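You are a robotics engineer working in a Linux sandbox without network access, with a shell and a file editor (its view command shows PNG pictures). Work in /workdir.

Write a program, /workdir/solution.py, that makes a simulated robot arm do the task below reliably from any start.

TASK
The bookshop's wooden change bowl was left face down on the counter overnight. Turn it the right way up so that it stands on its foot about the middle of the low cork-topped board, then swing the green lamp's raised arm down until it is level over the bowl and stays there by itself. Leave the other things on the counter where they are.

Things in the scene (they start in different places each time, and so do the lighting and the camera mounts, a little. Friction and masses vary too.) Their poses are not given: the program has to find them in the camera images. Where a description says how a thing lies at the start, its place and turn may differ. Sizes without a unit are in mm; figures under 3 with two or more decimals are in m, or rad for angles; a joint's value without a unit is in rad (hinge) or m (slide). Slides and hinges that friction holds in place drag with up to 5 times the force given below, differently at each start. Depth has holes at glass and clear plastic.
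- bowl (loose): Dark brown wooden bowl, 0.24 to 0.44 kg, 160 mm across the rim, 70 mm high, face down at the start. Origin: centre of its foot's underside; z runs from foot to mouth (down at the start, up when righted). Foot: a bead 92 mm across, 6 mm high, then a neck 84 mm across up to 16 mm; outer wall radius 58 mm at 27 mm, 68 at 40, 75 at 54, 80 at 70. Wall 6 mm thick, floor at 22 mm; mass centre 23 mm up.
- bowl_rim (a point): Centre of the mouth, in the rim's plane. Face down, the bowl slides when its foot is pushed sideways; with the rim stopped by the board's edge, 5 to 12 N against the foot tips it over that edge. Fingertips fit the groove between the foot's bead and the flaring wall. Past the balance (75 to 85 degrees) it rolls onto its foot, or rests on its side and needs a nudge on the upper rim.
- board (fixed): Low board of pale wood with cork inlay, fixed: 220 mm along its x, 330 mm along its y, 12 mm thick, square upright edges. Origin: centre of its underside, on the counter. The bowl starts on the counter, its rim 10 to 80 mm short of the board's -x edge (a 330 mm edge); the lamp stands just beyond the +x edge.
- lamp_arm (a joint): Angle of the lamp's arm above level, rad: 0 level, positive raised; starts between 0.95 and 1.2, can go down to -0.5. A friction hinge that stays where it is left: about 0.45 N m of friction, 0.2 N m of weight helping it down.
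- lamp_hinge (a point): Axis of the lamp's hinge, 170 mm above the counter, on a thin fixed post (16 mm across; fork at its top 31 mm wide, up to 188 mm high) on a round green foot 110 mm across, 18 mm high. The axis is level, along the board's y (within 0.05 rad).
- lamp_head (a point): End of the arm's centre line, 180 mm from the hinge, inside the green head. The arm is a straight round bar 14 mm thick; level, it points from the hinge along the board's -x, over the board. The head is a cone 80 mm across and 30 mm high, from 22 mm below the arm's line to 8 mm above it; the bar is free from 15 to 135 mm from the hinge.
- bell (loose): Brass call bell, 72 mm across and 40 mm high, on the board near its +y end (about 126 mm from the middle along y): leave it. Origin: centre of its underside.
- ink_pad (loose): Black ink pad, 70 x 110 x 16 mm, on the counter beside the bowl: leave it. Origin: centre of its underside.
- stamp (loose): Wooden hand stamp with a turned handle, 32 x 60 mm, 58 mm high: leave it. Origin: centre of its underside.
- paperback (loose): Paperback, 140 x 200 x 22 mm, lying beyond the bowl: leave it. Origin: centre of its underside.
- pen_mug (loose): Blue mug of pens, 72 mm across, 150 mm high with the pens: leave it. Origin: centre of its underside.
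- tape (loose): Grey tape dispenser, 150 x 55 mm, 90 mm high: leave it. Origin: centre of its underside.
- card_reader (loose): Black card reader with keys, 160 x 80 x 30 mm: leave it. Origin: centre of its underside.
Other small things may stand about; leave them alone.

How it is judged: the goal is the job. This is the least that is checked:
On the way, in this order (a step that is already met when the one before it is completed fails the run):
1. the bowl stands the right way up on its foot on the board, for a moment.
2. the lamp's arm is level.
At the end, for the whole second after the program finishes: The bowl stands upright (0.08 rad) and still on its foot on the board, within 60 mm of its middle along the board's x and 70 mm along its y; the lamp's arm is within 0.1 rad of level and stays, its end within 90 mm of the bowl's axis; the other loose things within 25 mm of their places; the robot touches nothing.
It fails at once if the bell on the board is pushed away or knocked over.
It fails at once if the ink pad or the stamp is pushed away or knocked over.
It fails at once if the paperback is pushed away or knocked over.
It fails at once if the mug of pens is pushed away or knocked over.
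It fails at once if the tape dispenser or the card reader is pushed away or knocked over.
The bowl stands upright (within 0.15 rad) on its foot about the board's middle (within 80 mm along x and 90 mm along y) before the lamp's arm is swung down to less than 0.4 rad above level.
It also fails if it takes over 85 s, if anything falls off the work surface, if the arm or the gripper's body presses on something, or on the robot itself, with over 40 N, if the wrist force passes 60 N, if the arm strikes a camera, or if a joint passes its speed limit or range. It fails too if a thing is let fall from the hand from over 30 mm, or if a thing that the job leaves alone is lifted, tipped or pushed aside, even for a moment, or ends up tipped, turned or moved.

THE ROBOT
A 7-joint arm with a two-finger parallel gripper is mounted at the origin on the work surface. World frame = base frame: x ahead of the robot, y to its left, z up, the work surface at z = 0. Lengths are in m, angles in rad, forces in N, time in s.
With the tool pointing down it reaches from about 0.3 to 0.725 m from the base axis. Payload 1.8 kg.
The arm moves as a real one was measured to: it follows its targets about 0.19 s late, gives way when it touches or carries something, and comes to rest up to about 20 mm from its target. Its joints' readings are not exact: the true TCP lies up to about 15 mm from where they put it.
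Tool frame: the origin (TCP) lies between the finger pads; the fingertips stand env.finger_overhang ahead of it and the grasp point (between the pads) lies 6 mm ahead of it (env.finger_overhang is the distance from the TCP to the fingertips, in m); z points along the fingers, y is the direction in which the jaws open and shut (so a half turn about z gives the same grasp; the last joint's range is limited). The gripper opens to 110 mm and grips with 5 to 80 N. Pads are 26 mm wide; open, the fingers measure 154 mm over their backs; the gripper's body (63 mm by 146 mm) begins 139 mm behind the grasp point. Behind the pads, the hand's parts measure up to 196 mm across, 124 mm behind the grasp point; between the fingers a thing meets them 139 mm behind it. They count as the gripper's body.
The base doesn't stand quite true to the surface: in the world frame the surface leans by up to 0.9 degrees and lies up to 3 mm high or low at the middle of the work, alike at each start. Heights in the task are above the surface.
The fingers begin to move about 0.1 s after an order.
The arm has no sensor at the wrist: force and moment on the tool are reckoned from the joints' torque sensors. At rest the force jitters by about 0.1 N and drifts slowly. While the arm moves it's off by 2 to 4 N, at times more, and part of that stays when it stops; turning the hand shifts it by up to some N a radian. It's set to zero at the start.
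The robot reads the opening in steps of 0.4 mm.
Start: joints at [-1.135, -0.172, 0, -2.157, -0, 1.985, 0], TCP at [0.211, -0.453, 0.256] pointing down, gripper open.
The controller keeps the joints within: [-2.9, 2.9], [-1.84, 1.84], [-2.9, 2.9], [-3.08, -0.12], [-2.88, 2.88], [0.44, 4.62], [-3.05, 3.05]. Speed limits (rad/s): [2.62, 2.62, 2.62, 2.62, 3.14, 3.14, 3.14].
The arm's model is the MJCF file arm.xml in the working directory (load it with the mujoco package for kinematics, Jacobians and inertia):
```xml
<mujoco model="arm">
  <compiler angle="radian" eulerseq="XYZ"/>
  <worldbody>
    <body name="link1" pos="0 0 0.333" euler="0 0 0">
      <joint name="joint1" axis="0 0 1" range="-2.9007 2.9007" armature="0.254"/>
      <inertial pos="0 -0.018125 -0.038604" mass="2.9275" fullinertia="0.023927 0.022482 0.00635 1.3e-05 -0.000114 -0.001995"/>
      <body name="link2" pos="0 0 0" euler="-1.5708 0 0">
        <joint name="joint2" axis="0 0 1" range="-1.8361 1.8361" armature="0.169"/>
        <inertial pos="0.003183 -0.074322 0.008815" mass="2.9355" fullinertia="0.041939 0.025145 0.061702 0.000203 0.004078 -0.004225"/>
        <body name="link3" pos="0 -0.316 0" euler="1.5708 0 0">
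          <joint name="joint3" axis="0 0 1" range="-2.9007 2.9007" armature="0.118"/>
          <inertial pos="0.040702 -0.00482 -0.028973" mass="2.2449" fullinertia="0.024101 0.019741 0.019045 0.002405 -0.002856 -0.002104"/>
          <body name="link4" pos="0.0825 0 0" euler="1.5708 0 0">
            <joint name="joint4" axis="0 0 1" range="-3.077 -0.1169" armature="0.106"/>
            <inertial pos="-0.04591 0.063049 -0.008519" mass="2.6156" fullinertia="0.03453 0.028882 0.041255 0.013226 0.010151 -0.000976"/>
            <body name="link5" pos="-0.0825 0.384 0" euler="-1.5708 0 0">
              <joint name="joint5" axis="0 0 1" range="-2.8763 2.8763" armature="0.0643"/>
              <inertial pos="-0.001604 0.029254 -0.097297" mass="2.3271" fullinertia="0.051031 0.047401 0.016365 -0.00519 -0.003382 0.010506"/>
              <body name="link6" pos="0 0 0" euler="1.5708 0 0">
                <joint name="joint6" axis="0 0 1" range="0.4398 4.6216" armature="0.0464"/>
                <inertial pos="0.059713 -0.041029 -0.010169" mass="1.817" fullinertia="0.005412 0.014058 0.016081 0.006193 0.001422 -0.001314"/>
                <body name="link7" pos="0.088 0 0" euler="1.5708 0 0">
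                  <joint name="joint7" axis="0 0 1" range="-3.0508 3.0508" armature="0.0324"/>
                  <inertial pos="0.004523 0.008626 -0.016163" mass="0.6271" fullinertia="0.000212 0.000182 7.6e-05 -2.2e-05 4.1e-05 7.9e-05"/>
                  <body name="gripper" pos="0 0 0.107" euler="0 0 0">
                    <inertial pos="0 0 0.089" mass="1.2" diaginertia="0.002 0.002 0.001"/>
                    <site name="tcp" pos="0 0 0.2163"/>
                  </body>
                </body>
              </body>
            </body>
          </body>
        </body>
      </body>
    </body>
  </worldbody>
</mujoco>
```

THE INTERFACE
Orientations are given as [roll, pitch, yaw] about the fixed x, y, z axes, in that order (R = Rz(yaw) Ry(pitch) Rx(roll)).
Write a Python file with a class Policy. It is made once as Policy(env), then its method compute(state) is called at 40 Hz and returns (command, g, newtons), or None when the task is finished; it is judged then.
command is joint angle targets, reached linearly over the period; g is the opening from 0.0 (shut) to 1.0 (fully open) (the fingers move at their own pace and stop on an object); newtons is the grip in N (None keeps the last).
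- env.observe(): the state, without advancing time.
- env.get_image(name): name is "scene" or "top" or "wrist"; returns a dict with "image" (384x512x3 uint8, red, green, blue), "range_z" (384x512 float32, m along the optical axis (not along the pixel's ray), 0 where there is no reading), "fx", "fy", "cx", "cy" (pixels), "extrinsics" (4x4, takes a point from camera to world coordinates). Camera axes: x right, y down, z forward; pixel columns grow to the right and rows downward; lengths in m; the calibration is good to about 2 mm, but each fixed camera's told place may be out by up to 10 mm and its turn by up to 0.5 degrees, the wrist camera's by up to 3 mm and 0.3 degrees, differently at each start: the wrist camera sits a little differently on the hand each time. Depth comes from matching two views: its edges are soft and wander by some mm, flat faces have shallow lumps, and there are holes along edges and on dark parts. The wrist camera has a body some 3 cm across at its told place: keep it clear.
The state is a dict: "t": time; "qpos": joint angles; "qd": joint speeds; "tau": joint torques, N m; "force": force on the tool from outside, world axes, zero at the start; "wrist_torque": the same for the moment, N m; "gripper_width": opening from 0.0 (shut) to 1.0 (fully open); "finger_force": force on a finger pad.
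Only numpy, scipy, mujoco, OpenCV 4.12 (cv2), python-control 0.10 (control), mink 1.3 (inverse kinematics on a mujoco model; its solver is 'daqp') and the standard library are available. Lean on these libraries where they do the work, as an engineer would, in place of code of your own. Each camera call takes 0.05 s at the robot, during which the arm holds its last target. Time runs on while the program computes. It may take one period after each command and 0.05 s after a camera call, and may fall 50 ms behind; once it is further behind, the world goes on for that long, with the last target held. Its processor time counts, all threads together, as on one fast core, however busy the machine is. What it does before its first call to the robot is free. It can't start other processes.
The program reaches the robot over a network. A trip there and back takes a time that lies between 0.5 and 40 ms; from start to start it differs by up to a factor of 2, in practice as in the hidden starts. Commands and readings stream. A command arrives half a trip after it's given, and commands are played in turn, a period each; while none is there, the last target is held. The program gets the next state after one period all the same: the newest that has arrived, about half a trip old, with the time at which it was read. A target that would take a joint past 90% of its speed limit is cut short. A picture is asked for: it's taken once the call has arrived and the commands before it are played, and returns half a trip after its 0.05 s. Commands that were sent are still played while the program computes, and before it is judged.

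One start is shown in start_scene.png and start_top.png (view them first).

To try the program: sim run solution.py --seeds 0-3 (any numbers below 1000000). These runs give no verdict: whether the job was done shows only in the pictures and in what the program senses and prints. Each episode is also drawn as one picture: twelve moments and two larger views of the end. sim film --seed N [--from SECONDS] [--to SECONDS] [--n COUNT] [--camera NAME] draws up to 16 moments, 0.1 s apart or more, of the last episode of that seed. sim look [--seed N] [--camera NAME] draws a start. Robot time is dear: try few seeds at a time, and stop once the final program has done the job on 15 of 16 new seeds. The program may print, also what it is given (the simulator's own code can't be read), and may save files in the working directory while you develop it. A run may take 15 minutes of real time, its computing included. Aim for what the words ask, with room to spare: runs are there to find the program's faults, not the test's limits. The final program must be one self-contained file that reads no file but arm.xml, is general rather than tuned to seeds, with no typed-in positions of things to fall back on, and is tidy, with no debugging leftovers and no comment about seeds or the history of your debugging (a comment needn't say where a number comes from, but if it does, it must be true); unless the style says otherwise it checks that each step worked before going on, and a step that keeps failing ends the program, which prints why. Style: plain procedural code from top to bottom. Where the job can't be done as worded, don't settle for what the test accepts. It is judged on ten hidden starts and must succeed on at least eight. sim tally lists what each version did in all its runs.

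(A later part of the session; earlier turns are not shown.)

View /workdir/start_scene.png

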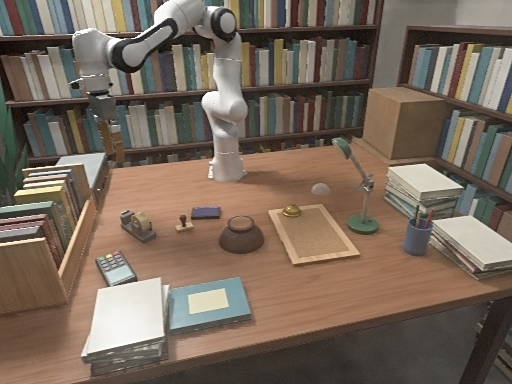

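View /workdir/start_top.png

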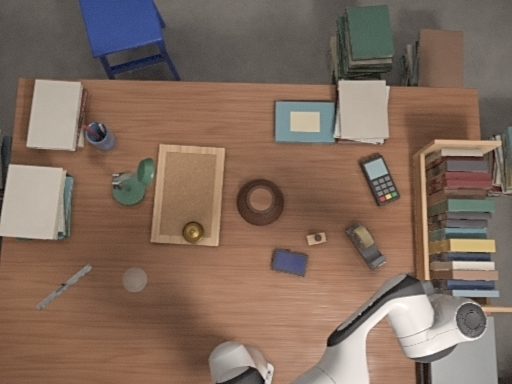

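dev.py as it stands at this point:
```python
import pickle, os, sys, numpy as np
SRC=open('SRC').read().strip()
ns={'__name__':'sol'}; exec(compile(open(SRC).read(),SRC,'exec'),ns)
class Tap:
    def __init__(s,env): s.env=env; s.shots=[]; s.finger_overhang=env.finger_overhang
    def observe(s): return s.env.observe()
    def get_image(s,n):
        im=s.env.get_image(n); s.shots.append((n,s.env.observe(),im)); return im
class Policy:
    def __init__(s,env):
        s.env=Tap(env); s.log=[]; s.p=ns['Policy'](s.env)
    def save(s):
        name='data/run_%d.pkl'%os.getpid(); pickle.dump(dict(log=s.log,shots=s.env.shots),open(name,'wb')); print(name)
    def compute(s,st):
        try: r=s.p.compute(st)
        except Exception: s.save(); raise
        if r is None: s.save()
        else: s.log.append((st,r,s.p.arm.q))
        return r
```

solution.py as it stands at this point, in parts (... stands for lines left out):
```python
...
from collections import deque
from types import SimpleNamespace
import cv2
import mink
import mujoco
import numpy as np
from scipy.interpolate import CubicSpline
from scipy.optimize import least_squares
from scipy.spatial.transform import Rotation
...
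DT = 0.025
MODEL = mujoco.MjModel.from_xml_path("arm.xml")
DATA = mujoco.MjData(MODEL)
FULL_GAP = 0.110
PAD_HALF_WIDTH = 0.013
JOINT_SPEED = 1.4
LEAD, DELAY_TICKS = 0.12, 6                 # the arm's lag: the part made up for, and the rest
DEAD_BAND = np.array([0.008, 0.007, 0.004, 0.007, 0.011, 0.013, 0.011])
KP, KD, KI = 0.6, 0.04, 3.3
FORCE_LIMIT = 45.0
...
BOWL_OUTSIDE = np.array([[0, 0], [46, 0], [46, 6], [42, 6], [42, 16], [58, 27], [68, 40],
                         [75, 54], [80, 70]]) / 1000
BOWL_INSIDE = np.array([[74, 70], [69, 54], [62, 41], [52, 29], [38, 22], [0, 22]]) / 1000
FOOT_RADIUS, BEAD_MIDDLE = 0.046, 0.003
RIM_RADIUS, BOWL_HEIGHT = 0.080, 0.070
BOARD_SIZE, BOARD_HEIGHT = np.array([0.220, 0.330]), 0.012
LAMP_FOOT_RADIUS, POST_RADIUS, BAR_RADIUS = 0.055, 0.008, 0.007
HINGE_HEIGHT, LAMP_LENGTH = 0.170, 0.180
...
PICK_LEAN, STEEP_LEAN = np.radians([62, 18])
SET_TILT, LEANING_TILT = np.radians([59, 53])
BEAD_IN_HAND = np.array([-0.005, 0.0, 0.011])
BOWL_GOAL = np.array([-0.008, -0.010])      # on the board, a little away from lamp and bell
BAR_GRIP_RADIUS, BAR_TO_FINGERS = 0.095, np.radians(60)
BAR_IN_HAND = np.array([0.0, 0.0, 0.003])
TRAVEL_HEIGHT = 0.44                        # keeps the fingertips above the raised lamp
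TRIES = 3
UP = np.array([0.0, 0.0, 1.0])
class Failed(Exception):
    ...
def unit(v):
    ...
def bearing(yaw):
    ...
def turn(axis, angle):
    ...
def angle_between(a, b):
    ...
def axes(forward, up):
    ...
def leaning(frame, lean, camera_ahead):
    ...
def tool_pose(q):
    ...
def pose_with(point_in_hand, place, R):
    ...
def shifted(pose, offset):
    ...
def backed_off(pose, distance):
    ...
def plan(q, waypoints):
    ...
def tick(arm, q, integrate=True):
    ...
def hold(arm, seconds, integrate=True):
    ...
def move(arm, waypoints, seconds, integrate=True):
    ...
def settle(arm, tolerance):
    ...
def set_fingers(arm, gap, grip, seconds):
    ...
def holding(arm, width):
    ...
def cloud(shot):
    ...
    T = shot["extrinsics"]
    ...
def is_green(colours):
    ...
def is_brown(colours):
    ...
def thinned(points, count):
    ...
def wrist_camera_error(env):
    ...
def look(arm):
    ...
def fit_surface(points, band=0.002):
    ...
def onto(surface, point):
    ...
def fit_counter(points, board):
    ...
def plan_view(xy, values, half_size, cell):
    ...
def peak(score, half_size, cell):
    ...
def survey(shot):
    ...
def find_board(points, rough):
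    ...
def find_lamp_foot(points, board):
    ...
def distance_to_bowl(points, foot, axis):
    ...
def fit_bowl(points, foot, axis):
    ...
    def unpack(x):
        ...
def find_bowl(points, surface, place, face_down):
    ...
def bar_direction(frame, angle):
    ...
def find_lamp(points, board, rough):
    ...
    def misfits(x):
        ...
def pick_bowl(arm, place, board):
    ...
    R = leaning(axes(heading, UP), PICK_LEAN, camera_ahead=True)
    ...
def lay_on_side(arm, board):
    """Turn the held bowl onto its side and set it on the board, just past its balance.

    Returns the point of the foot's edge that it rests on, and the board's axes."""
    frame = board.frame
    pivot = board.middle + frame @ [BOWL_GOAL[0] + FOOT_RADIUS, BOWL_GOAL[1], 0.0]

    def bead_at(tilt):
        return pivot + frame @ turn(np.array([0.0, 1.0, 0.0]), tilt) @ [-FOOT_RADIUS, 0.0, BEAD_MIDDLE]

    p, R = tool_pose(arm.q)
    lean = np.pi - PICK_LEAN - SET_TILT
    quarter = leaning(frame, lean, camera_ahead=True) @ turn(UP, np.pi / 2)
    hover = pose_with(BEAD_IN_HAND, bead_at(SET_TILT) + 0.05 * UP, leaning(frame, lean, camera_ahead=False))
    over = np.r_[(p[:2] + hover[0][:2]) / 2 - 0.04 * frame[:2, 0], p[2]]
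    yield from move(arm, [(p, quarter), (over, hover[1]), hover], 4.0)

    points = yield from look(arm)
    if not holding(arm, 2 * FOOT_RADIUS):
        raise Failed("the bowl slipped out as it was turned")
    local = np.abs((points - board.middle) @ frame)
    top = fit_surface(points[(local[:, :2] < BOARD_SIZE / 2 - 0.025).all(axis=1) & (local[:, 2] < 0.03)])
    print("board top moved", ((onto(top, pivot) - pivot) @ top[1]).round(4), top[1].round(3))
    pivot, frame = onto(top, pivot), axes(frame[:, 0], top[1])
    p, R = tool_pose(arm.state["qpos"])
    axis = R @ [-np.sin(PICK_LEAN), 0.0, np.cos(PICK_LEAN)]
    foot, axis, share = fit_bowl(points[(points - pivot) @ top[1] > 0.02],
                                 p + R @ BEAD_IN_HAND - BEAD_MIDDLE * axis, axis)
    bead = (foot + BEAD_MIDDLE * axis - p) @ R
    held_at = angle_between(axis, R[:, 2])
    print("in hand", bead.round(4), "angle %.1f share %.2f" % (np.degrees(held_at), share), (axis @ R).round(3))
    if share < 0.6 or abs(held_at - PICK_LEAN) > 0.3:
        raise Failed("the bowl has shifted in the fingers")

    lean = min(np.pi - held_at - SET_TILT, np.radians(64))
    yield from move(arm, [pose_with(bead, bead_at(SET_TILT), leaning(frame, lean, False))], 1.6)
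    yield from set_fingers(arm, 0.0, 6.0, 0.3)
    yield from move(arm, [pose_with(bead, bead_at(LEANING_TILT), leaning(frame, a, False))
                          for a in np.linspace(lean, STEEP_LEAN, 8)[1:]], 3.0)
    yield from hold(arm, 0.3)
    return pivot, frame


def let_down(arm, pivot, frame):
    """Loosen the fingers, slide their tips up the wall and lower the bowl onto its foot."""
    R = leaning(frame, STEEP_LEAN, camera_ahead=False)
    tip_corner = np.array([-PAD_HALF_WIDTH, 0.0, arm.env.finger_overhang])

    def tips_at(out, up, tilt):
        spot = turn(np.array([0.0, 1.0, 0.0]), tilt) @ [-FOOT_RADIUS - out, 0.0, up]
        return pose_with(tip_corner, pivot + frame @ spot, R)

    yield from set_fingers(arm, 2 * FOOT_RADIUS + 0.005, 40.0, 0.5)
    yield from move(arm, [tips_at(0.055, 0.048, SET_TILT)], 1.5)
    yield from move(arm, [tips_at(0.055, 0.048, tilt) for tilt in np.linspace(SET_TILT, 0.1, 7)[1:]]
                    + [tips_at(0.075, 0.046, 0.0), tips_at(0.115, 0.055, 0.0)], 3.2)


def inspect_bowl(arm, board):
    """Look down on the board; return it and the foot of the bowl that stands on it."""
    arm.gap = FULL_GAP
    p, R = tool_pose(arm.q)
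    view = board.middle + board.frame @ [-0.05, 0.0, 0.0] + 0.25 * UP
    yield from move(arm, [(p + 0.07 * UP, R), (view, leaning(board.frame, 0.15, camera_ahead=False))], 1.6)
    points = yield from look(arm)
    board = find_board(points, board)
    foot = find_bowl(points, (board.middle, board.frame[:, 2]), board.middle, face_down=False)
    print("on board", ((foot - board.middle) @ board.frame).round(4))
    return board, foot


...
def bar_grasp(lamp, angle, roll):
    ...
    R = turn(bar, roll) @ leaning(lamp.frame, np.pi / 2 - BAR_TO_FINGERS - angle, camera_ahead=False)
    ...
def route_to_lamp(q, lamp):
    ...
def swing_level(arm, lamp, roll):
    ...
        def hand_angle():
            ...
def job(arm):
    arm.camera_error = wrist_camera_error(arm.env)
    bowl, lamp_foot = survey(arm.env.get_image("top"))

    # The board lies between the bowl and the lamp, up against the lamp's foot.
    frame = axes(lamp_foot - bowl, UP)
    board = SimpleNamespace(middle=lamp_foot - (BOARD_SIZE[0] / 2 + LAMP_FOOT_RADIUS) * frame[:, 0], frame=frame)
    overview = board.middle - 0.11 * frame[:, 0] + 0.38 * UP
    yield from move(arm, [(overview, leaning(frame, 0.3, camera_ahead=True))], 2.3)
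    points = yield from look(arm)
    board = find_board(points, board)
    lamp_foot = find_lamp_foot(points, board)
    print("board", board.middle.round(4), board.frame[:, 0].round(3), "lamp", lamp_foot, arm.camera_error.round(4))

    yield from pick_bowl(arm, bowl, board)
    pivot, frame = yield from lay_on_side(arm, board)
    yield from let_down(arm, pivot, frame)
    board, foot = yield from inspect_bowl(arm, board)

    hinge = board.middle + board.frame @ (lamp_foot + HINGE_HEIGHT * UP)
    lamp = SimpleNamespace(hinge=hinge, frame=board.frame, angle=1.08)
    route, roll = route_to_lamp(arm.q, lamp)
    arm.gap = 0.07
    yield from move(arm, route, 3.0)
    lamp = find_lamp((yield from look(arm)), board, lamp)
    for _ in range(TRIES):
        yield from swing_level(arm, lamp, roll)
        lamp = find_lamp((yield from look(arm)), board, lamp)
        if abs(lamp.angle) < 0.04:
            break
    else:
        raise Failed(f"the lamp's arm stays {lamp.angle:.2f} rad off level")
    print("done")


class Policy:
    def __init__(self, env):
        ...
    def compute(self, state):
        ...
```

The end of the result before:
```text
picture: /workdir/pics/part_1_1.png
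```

```bash
cd /workdir; sim film --seed 1 --from 18 --to 27 --n 16 --camera wrist
```

View /workdir/pics/part_1_1.png

View /workdir/pics/part_2_1.png

```text
picture: /workdir/pics/part_2_1.png
```

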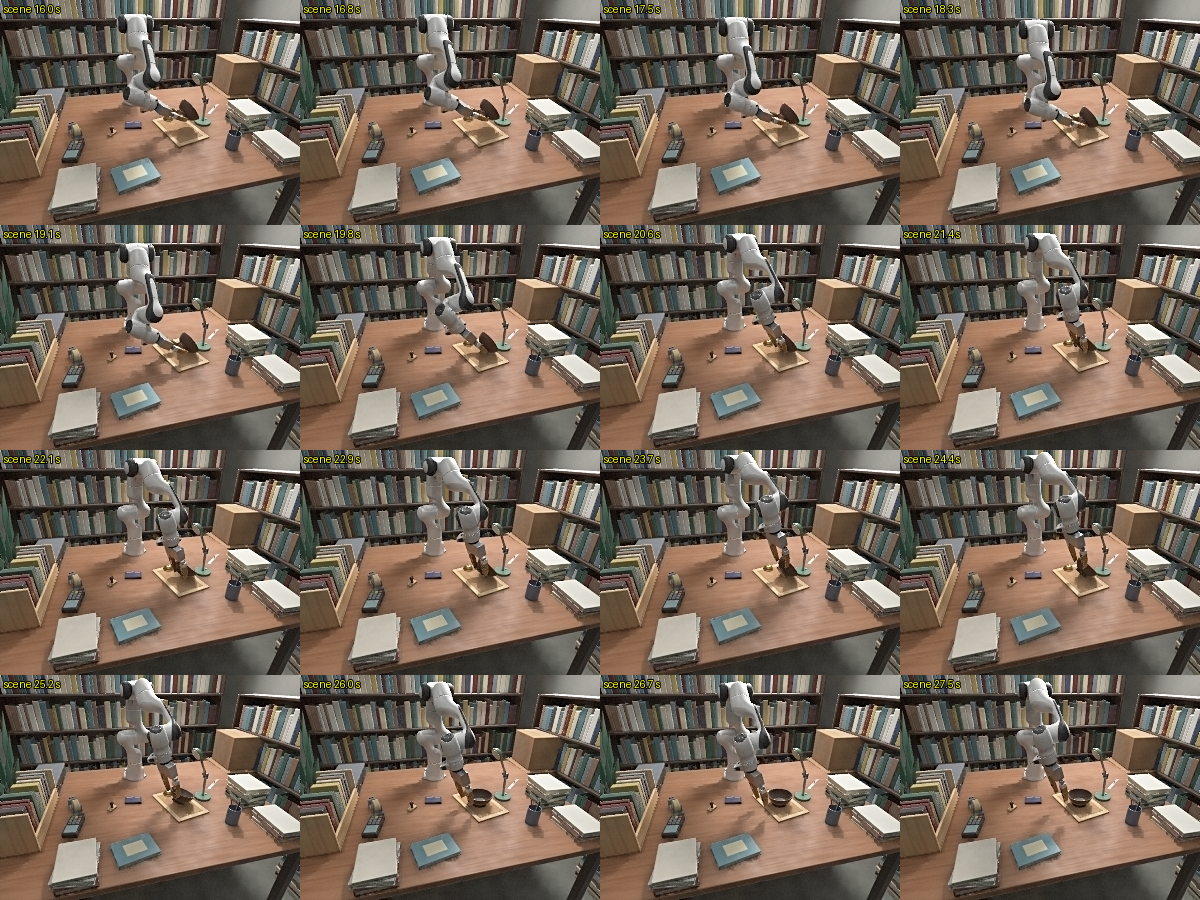

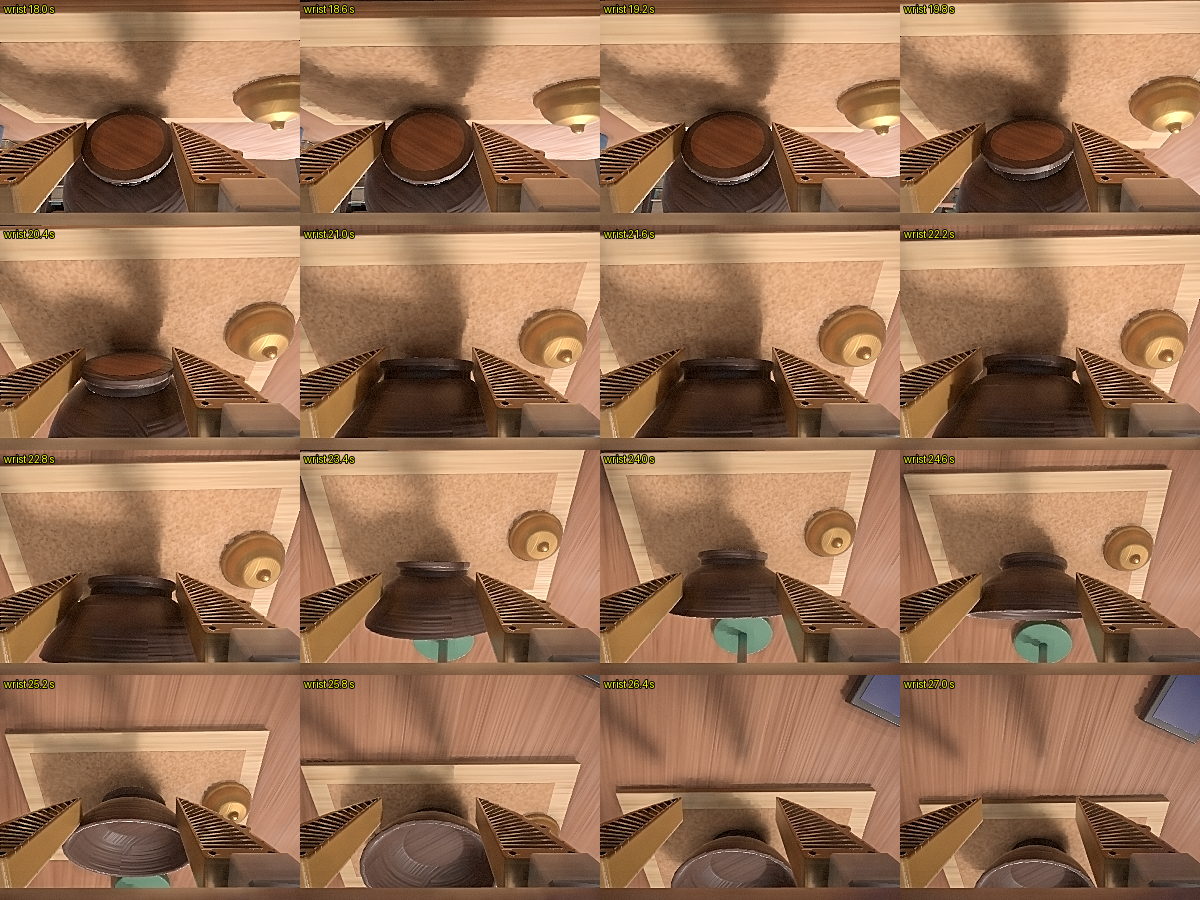

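```bash
cd /workdir; python - <<'E'
s=open('solution.py').read()
s=s.replace('''    over = np.r_[(p[:2] + hover[0][:2]) / 2 - 0.04 * frame[:2, 0], p[2]]
    yield from move(arm, [(p, quarter), (over, hover[1]), hover], 4.0)
''','''    yield from move(arm, [(p, quarter), (p, hover[1])], 3.0)
    yield from move(arm, [hover], 2.0)
''')
s=s.replace("set_fingers(arm, 2 * FOOT_RADIUS + 0.005, 40.0, 0.5)","set_fingers(arm, 2 * FOOT_RADIUS + 0.005, arm.grip, 0.5)")
s=s.replace('''    arm.gap = FULL_GAP
    p, R = tool_pose(arm.q)
    view''','''    arm.gap, arm.grip = FULL_GAP, 20.0
    view''').replace('''    yield from move(arm, [(p + 0.07 * UP, R), (view, leaning(board.frame, 0.15, camera_ahead=False))], 1.6)''','''    yield from move(arm, [shifted(tool_pose(arm.q), 0.07 * UP)], 0.8)
    yield from move(arm, [(view, leaning(board.frame, 0.15, camera_ahead=False))], 1.3)''')
s=s.replace('''    yield from move(arm, route, 3.0)''','''    for pose in route:
        yield from move(arm, [pose], 1.6)''')
open('solution.py','w').write(s)
E
rm data/run_*; sim run dev.py --seeds 2-6
```

```text
seed 2: ran (43.1 s, 0.34 s of it while the program computed)
  peaks (forces smoothed over 0.04 s; joint_speed as a share of its limit): {'wrist_N': 10.22, 'joint_speed': 0.49}
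  printed:
    board [0.4438 0.0984 0.0165] [-0.011  1.    -0.01 ] lamp [ 0.1935 -0.0135 -0.012 ] [-0.0029  0.0002  0.    ]
    bowl [ 0.4183 -0.1345  0.0699] tilt 0.009 share 0.97 h 0.0699
    board top moved -0.0023 [-0.025  0.007  1.   ]
    in hand [-0.0022  0.0003  0.0137] angle 61.2 share 0.98 [-0.876  0.002  0.482]
    bowl [0.4563 0.0957 0.0182] tilt 0.024 share 0.96 h 0.0002
    on board [-0.0073 -0.011   0.0002]
    lamp [ 4.6000e-03 -1.0000e-03  4.6100e-02  1.1466e+00] share 0.84 n 423
    swing lead -0.028 left 0.003 [-8.1 -5.1  4. ]
    lamp [-0.004   0.003   0.0313  0.0191] share 0.79 n 408
    done
    data/run_9558.pkl
seed 3: ran (43.77 s, 0.27 s of it while the program computed)
  peaks (forces smoothed over 0.04 s; joint_speed as a share of its limit): {'wrist_N': 12.61, 'joint_speed': 0.52}
  printed:
    board [0.5288 0.1269 0.0165] [-0.047  0.999 -0.012] lamp [ 0.1935 -0.0015 -0.012 ] [-0.0006 -0.0005  0.    ]
    bowl [ 0.5492 -0.0851  0.0725] tilt 0.007 share 0.98 h 0.0706
    board top moved 0.0002 [-0.03   0.006  1.   ]
    in hand [-0.0027 -0.0005  0.0115] angle 60.9 share 0.96 [-0.874  0.006  0.487]
    bowl [0.5412 0.1267 0.0198] tilt 0.013 share 0.97 h 0.0003
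    on board [-0.0054 -0.008   0.0003]
    lamp [ 0.004  -0.003  -0.0201  1.1578] share 0.85 n 498
    swing lead 0.013 left 0.004 [-8.6 -5.9  8.3]
    lamp [-0.0038  0.0035 -0.0314  0.0188] share 0.82 n 407
    done
    data/run_9562.pkl
seed 4: ran (30.32 s, 0.3 s of it while the program computed)
  peaks (forces smoothed over 0.04 s; joint_speed as a share of its limit): {'wrist_N': 5.21, 'joint_speed': 0.47}
  printed:
    board [0.5471 0.204  0.0212] [0.207 0.978 0.   ] lamp [ 0.1965 -0.0015 -0.012 ] [ 0.0002 -0.0002  0.    ]
    bowl [0.4915 0.0058 0.0717] tilt 0.007 share 0.96 h 0.0698
    board top moved -0.0031 [-0.033  0.005  0.999]
    in hand [-0.0021 -0.0002  0.0132] angle 61.0 share 0.98 [-0.875  0.009  0.484]
    bowl [0.5565 0.2146 0.022 ] tilt 0.014 share 0.97 h 0.0003
    on board [ 0.0078 -0.0055  0.0003]
    Stopped at 28.8 s: the lamp is out of reach
    data/run_9563.pkl
seed 5: ran (43.82 s, 0.34 s of it while the program computed)
  peaks (forces smoothed over 0.04 s; joint_speed as a share of its limit): {'wrist_N': 9.27, 'joint_speed': 0.56}
  printed:
    board [0.569  0.0702 0.0192] [ 0.102  0.995 -0.007] lamp [ 0.1935 -0.0045 -0.012 ] [0.0017 0.0003 0.    ]
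    bowl [ 0.5069 -0.1857  0.0712] tilt 0.010 share 0.97 h 0.0698
    board top moved -0.0024 [-0.025  0.008  1.   ]
    in hand [-0.0008 -0.0002  0.0141] angle 60.6 share 0.95 [-0.871  0.006  0.491]
    bowl [0.5788 0.0699 0.0204] tilt 0.019 share 0.97 h 0.0001
    on board [-0.0039 -0.0084  0.0001]
    lamp [ 0.0015 -0.003  -0.0461  1.0597] share 0.81 n 453
    swing lead 0.010 left 0.003 [-5.  -4.5  5.8]
    lamp [-0.0015  0.0035 -0.0458  0.0203] share 0.78 n 413
    done
    data/run_9564.pkl
seed 6: ran (44.6 s, 0.29 s of it while the program computed)
  peaks (forces smoothed over 0.04 s; joint_speed as a share of its limit): {'wrist_N': 10.88, 'joint_speed': 0.71}
  printed:
    board [0.4923 0.1628 0.0217] [ 0.06   0.998 -0.007] lamp [ 0.1995  0.0045 -0.012 ] [-0.0007  0.0007  0.    ]
    bowl [ 0.4864 -0.0556  0.0728] tilt 0.009 share 0.98 h 0.0697
    board top moved -0.0034 [-0.031  0.004  1.   ]
    in hand [-0.0028  0.0003  0.0122] angle 60.7 share 0.97 [-0.872 -0.001  0.49 ]
    bowl [0.5035 0.1752 0.0238] tilt 0.007 share 0.96 h 0.0003
    on board [ 0.0055 -0.0061  0.0003]
    lamp [ 4.8000e-03  4.0000e-04 -4.0000e-04  1.0354e+00] share 0.79 n 424
    swing lead 0.026 left 0.003 [-3.8 -2.2  8.9]
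    lamp [-0.0037  0.0027 -0.0168  0.0044] share 0.77 n 415
    done
    data/run_10394.pkl
seed 2 drawn, picture: /workdir/pics/film_16_2.png
seed 3 drawn, picture: /workdir/pics/film_16_3.png
seed 4 drawn, picture: /workdir/pics/film_16_4.png
seed 5 drawn, picture: /workdir/pics/film_16_5.png
seed 6 drawn, picture: /workdir/pics/film_16_6.png
5 run
```

```bash
cd /workdir; python show.py data/run_10394.pkl; cat > reach.py <<'E'
from solution import *
import solution as S
np.set_printoptions(precision=2,suppress=True,linewidth=150)
q0=np.array([.15,0,0,-2.2,.2,2.2,1.5])
for bx,by,yaw in [(.547,.204,1.362),(.6,.22,1.3),(.58,.15,1.3),(.6,.22,1.57),(.43,.05,1.85),(.43,.22,1.85),(.43,.05,1.57),(.43,.05,1.3)]:
  fr=axes(bearing(yaw),UP); mid=np.array([bx,by,.02]); q=plan(q0,[(mid-.05*fr[:,0]+.25*UP,leaning(fr,.15,False))])[-1]
  for ang in (.95,1.2):
    lamp=SimpleNamespace(hinge=mid+fr@[.195,0,.158],frame=fr,angle=ang); out=[]
    for roll in (0,.25,.45,.65,.85,1.05):
        p,R=tool_pose(q); ready=backed_off(bar_grasp(lamp,ang,roll),.08)
        W=[(np.r_[p[:2],.44],R),(np.r_[ready[0][:2],.44],ready[1]),ready]+[bar_grasp(lamp,a,roll) for a in np.linspace(ang,-.2,5)]
        W.append(backed_off(bar_grasp(lamp,0,roll),.08))
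        qq=q; r=''; q4=[]
        for i,w in enumerate(W):
            try: P=plan(qq,[w]); qq=P[-1]; q4+=list(P[:,3])
            except Failed: r+=str(i)
        out.append(r or 'ok(%.1f,%.1f)'%(min(q4),max(q4)))
    print(bx,by,yaw,lamp.hinge,ang,out)
E
python reach.py
```

View /workdir/pics/film_16_6.png

View /workdir/pics/film_16_5.png

View /workdir/pics/m2.png

```text
0.547 0.204 1.362 [0.59 0.39 0.18] 0.95 ['123', '1', 'ok(-2.6,-0.8)', 'ok(-2.7,-1.3)', '5678', '5678']
0.547 0.204 1.362 [0.59 0.39 0.18] 1.2 ['123', '123', '12', 'ok(-2.7,-0.4)', '678', '5678']
0.6 0.22 1.3 [0.65 0.41 0.18] 0.95 ['123', '123', '1', 'ok(-2.6,-0.8)', '678', '5678']
0.6 0.22 1.3 [0.65 0.41 0.18] 1.2 ['1234', '123', '123', '12', '678', '5678']
0.58 0.15 1.3 [0.63 0.34 0.18] 0.95 ['123', '1', 'ok(-2.5,-0.8)', '8', '678', '5678']
0.58 0.15 1.3 [0.63 0.34 0.18] 1.2 ['123', '123', '12', '8', '678', '5678']
0.6 0.22 1.57 [0.6  0.41 0.18] 0.95 ['123', '1', 'ok(-2.4,-1.0)', 'ok(-2.5,-1.2)', '67', '5678']
0.6 0.22 1.57 [0.6  0.41 0.18] 1.2 ['123', '123', '1', 'ok(-2.5,-1.0)', '67', '5678']
0.43 0.05 1.85 [0.38 0.24 0.18] 0.95 ['ok(-2.5,-1.7)', 'ok(-2.7,-1.8)', 'ok(-2.9,-1.8)', 'ok(-3.0,-1.8)', '45678', '2345678']
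0.43 0.05 1.85 [0.38 0.24 0.18] 1.2 ['ok(-2.5,-1.6)', 'ok(-2.7,-1.8)', 'ok(-2.9,-1.8)', 'ok(-3.0,-1.8)', '5678', '45678']
0.43 0.22 1.85 [0.38 0.41 0.18] 0.95 ['ok(-2.4,-1.1)', 'ok(-2.6,-1.6)', 'ok(-2.8,-1.8)', 'ok(-3.0,-1.8)', '8', '5678']
0.43 0.22 1.85 [0.38 0.41 0.18] 1.2 ['1', 'ok(-2.6,-1.2)', 'ok(-2.8,-1.6)', 'ok(-3.0,-1.8)', '8', '5678']
0.43 0.05 1.57 [0.43 0.24 0.18] 0.95 ['ok(-2.5,-1.4)', 'ok(-2.7,-1.8)', 'ok(-2.9,-1.9)', '8', '5678', '5678']
0.43 0.05 1.57 [0.43 0.24 0.18] 1.2 ['ok(-2.5,-1.1)', 'ok(-2.7,-1.5)', 'ok(-2.9,-1.8)', '8', '678', '678']
0.43 0.05 1.3 [0.48 0.24 0.18] 0.95 ['ok(-2.6,-1.1)', 'ok(-2.8,-1.5)', 'ok(-3.0,-1.8)', '78', '678', '5678']
0.43 0.05 1.3 [0.48 0.24 0.18] 1.2 ['1', 'ok(-2.8,-1.1)', 'ok(-3.0,-1.4)', '78', '678', '5678']
```

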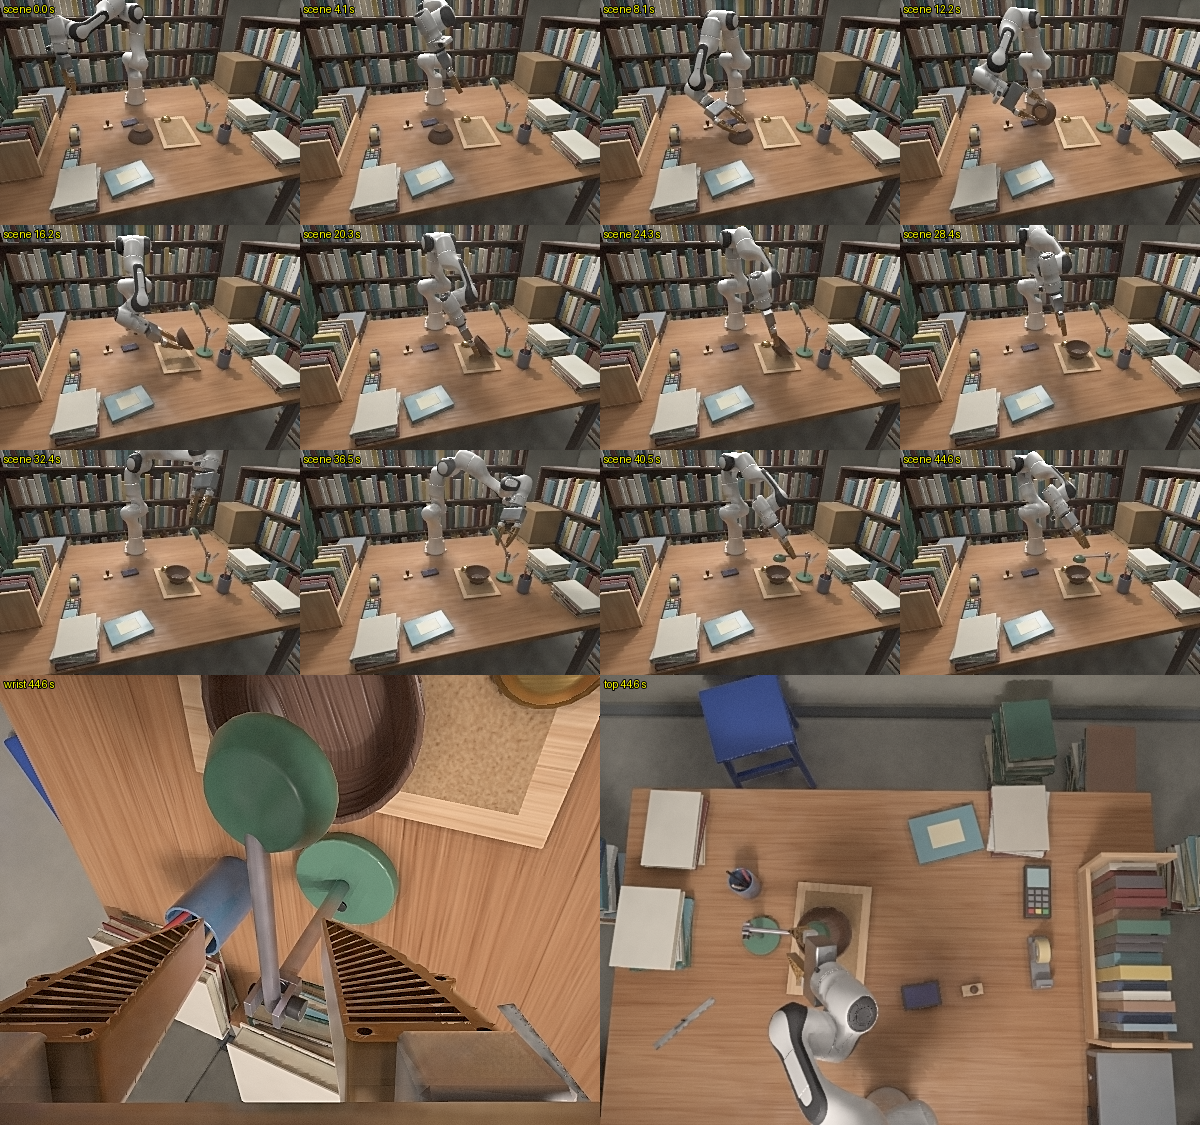

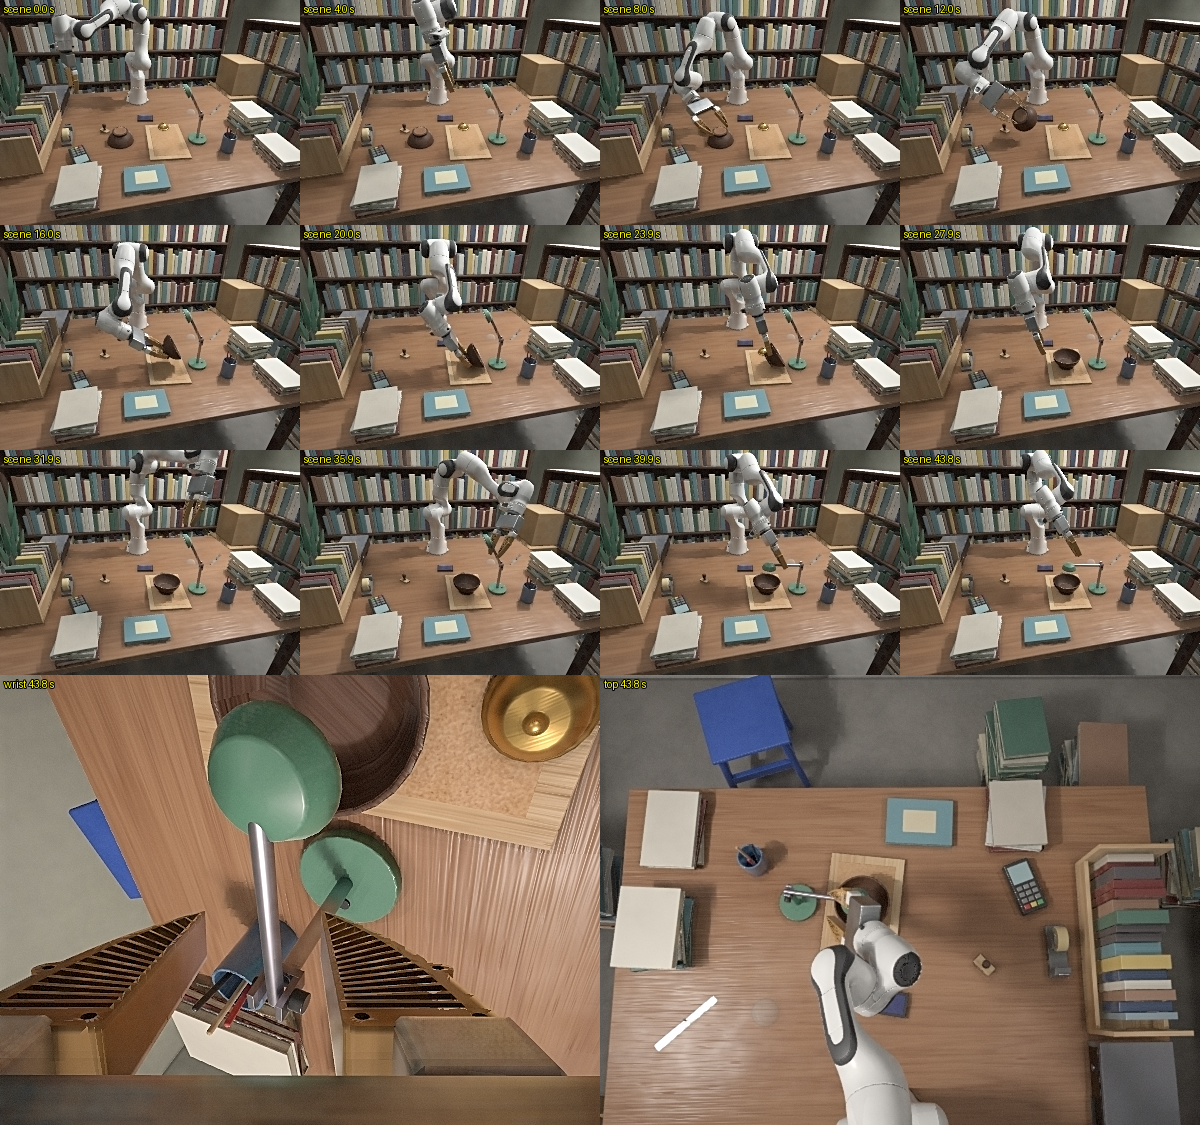

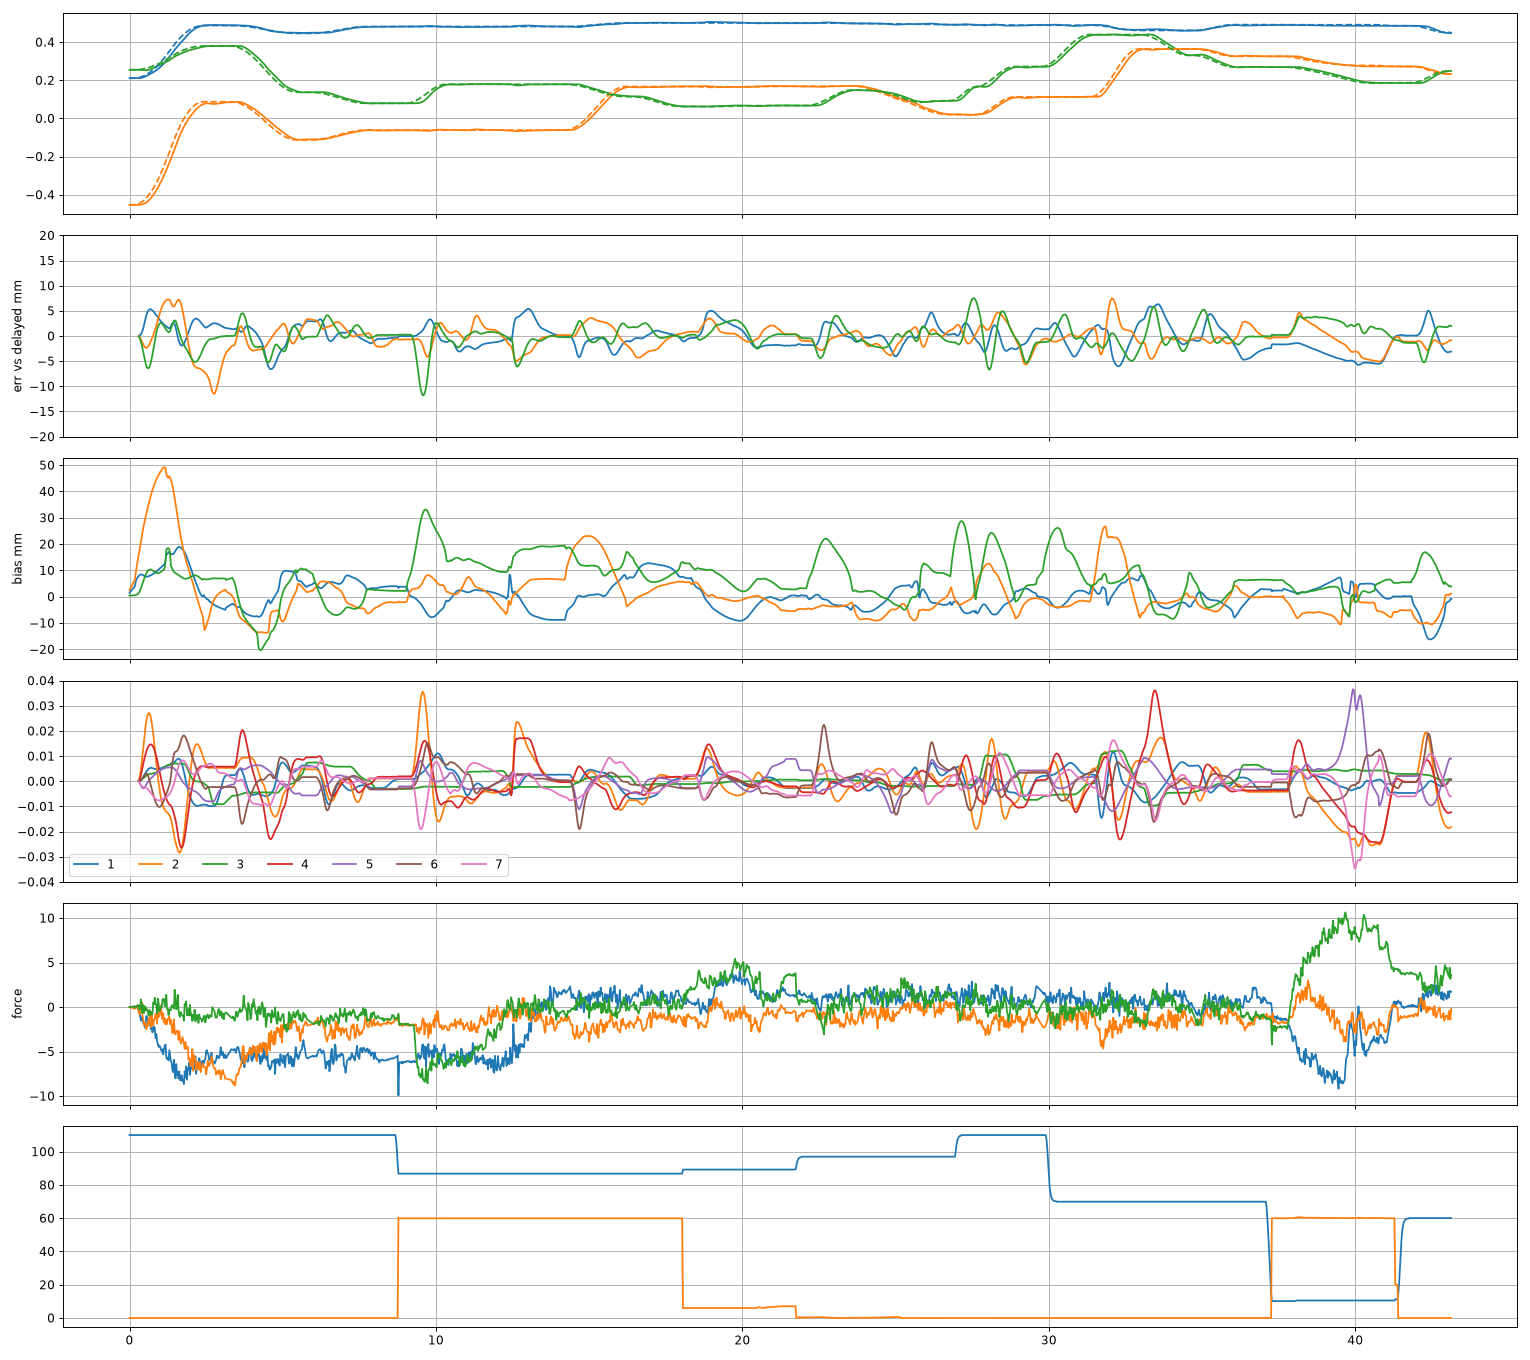

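```bash
cd /workdir; cat > reach.py <<'E'
from solution import *
import solution as S
np.set_printoptions(precision=2,suppress=True,linewidth=150)
q0=np.array([.15,0,0,-2.2,.2,2.2,1.5])
for B in (60,48,40):
 S.BAR_TO_FINGERS=np.radians(B); print('B',B)
 for bx,by,yaw in [(.547,.204,1.362),(.58,.22,1.3),(.58,.07,1.3),(.58,.22,1.57),(.43,.05,1.85),(.43,.22,1.85),(.43,.05,1.3),(.5,.15,1.57)]:
  fr=axes(bearing(yaw),UP); mid=np.array([bx,by,.02]); q=plan(q0,[(mid-.05*fr[:,0]+.25*UP,leaning(fr,.15,False))])[-1]
  for ang in (1.2,):
    lamp=SimpleNamespace(hinge=mid+fr@[.195,0,.158],frame=fr,angle=ang); out=[]
    for roll in (0,.15,.3,.45,.6):
        p,R=tool_pose(q); g=bar_grasp(lamp,ang,roll); 
        ready=(lamp.hinge+fr@[.035,0,.13]+.05*np.sin(roll)*fr[:,1],turn(fr[:,0],-roll)@leaning(fr,0,False))
        W=[(np.r_[p[:2],.43],R),(np.r_[ready[0][:2],.43],ready[1]),ready,backed_off(g,.04)]+[bar_grasp(lamp,a,roll) for a in np.linspace(ang,-.24,13)]
        W.append(backed_off(bar_grasp(lamp,0,roll),.08))
        qq=q; r=''; Q=[]
        for i,w in enumerate(W):
            try: P=plan(qq,[w]); qq=P[-1]; Q.append(qq)
            except Failed: r+='%x'%i
        Q=np.array(Q)
        out.append('%-16s'%(r[:8] or '%.1f %.1f r%.1f'%(Q[:,3].min(),Q[:,3].max(),np.abs(np.diff(Q[4:-1],axis=0)).max()/.12)))
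    print(lamp.hinge[:2],yaw,'|'.join(out))
E
python reach.py
```

```text
B 60
[0.59 0.39] 1.362 13456           |1345            |34              |-2.6 -0.7 r6.1  |-2.7 -1.2 r7.1  
[0.63 0.41] 1.3 1234567         |13456           |1345            |34              |-2.6 -0.4 r2.8  
[0.63 0.26] 1.3 1345            |3               |-2.4 -0.9 r2.7  |-2.5 -1.3 r4.0  |-2.6 -1.5 r7.8  
[0.58 0.41] 1.57 1345789a        |134             |3               |-2.4 -1.1 r3.6  |-2.5 -1.3 r6.5  
[0.38 0.24] 1.85 -2.5 -1.8 r1.3  |-2.6 -1.8 r1.5  |-2.7 -1.8 r1.7  |-2.9 -1.8 r2.1  |-3.0 -1.8 r2.6  
[0.38 0.41] 1.85 -2.4 -1.3 r1.5  |-2.5 -1.6 r1.7  |-2.6 -1.8 r2.3  |-2.8 -1.8 r3.2  |-2.9 -1.8 r5.0  
[0.48 0.24] 1.3 -2.6 -1.3 r1.8  |-2.7 -1.5 r2.1  |-2.8 -1.7 r3.0  |-3.0 -1.8 r4.8  |11              
[0.5  0.34] 1.57 -2.3 -0.9 r1.7  |-2.4 -1.2 r1.9  |-2.6 -1.5 r2.5  |-2.7 -1.7 r3.7  |-2.8 -1.7 r6.6  
B 48
[0.59 0.39] 1.362 134             |134             |-2.5 -0.5 r3.1  |-2.5 -1.1 r4.3  |-2.6 -1.4 r7.0  
[0.63 0.41] 1.3 123456          |1345            |134             |3               |-2.4 -1.0 r6.9  
[0.63 0.26] 1.3 13              |-2.3 -0.8 r2.1  |-2.4 -1.2 r2.3  |-2.5 -1.4 r3.2  |-2.6 -1.5 r4.4  
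[0.58 0.41] 1.57 134             |13              |-2.3 -0.9 r2.2  |-2.4 -1.3 r2.9  |-2.5 -1.3 r3.9  
[0.38 0.24] 1.85 -2.4 -1.8 r1.3  |-2.6 -1.8 r1.4  |-2.7 -1.8 r1.6  |-2.8 -1.8 r1.8  |-2.9 -1.8 r2.1  
[0.38 0.41] 1.85 -2.4 -1.4 r1.4  |-2.5 -1.6 r1.6  |-2.6 -1.8 r2.0  |-2.7 -1.8 r2.5  |-2.8 -1.8 r3.4  
[0.48 0.24] 1.3 -2.6 -1.5 r1.7  |-2.7 -1.7 r2.0  |-2.8 -1.8 r2.5  |-3.0 -2.0 r3.3  |11              
[0.5  0.34] 1.57 -2.3 -1.1 r1.5  |-2.4 -1.4 r1.7  |-2.5 -1.6 r2.2  |-2.7 -1.7 r2.9  |-2.8 -1.7 r3.9  
B 40
[0.59 0.39] 1.362 134             |1               |-2.5 -1.0 r2.8  |-2.5 -1.3 r3.6  |-2.6 -1.5 r4.8  
[0.63 0.41] 1.3 12345           |134             |13              |-2.4 -0.8 r3.9  |-2.5 -1.2 r5.2  
[0.63 0.26] 1.3 1               |-2.3 -0.9 r1.8  |-2.4 -1.3 r2.1  |-2.5 -1.5 r2.7  |-2.6 -1.5 r3.4  
[0.58 0.41] 1.57 13              |1               |-2.3 -1.1 r2.0  |-2.4 -1.3 r2.5  |-2.5 -1.3 r3.1  
[0.38 0.24] 1.85 -2.4 -1.8 r1.3  |-2.5 -1.8 r1.4  |-2.6 -1.8 r1.5  |-2.7 -1.8 r1.7  |-2.8 -1.8 r1.9  
[0.38 0.41] 1.85 -2.4 -1.4 r1.4  |-2.5 -1.6 r1.6  |-2.6 -1.8 r1.8  |-2.7 -1.8 r2.2  |-2.8 -1.8 r2.7  
[0.48 0.24] 1.3 -2.6 -1.5 r1.7  |-2.7 -1.7 r1.9  |-2.8 -1.8 r2.2  |-2.9 -2.0 r2.8  |11              
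[0.5  0.34] 1.57 -2.3 -1.1 r1.5  |-2.4 -1.4 r1.7  |-2.5 -1.6 r2.0  |-2.6 -1.7 r2.4  |-2.7 -1.7 r3.0
```

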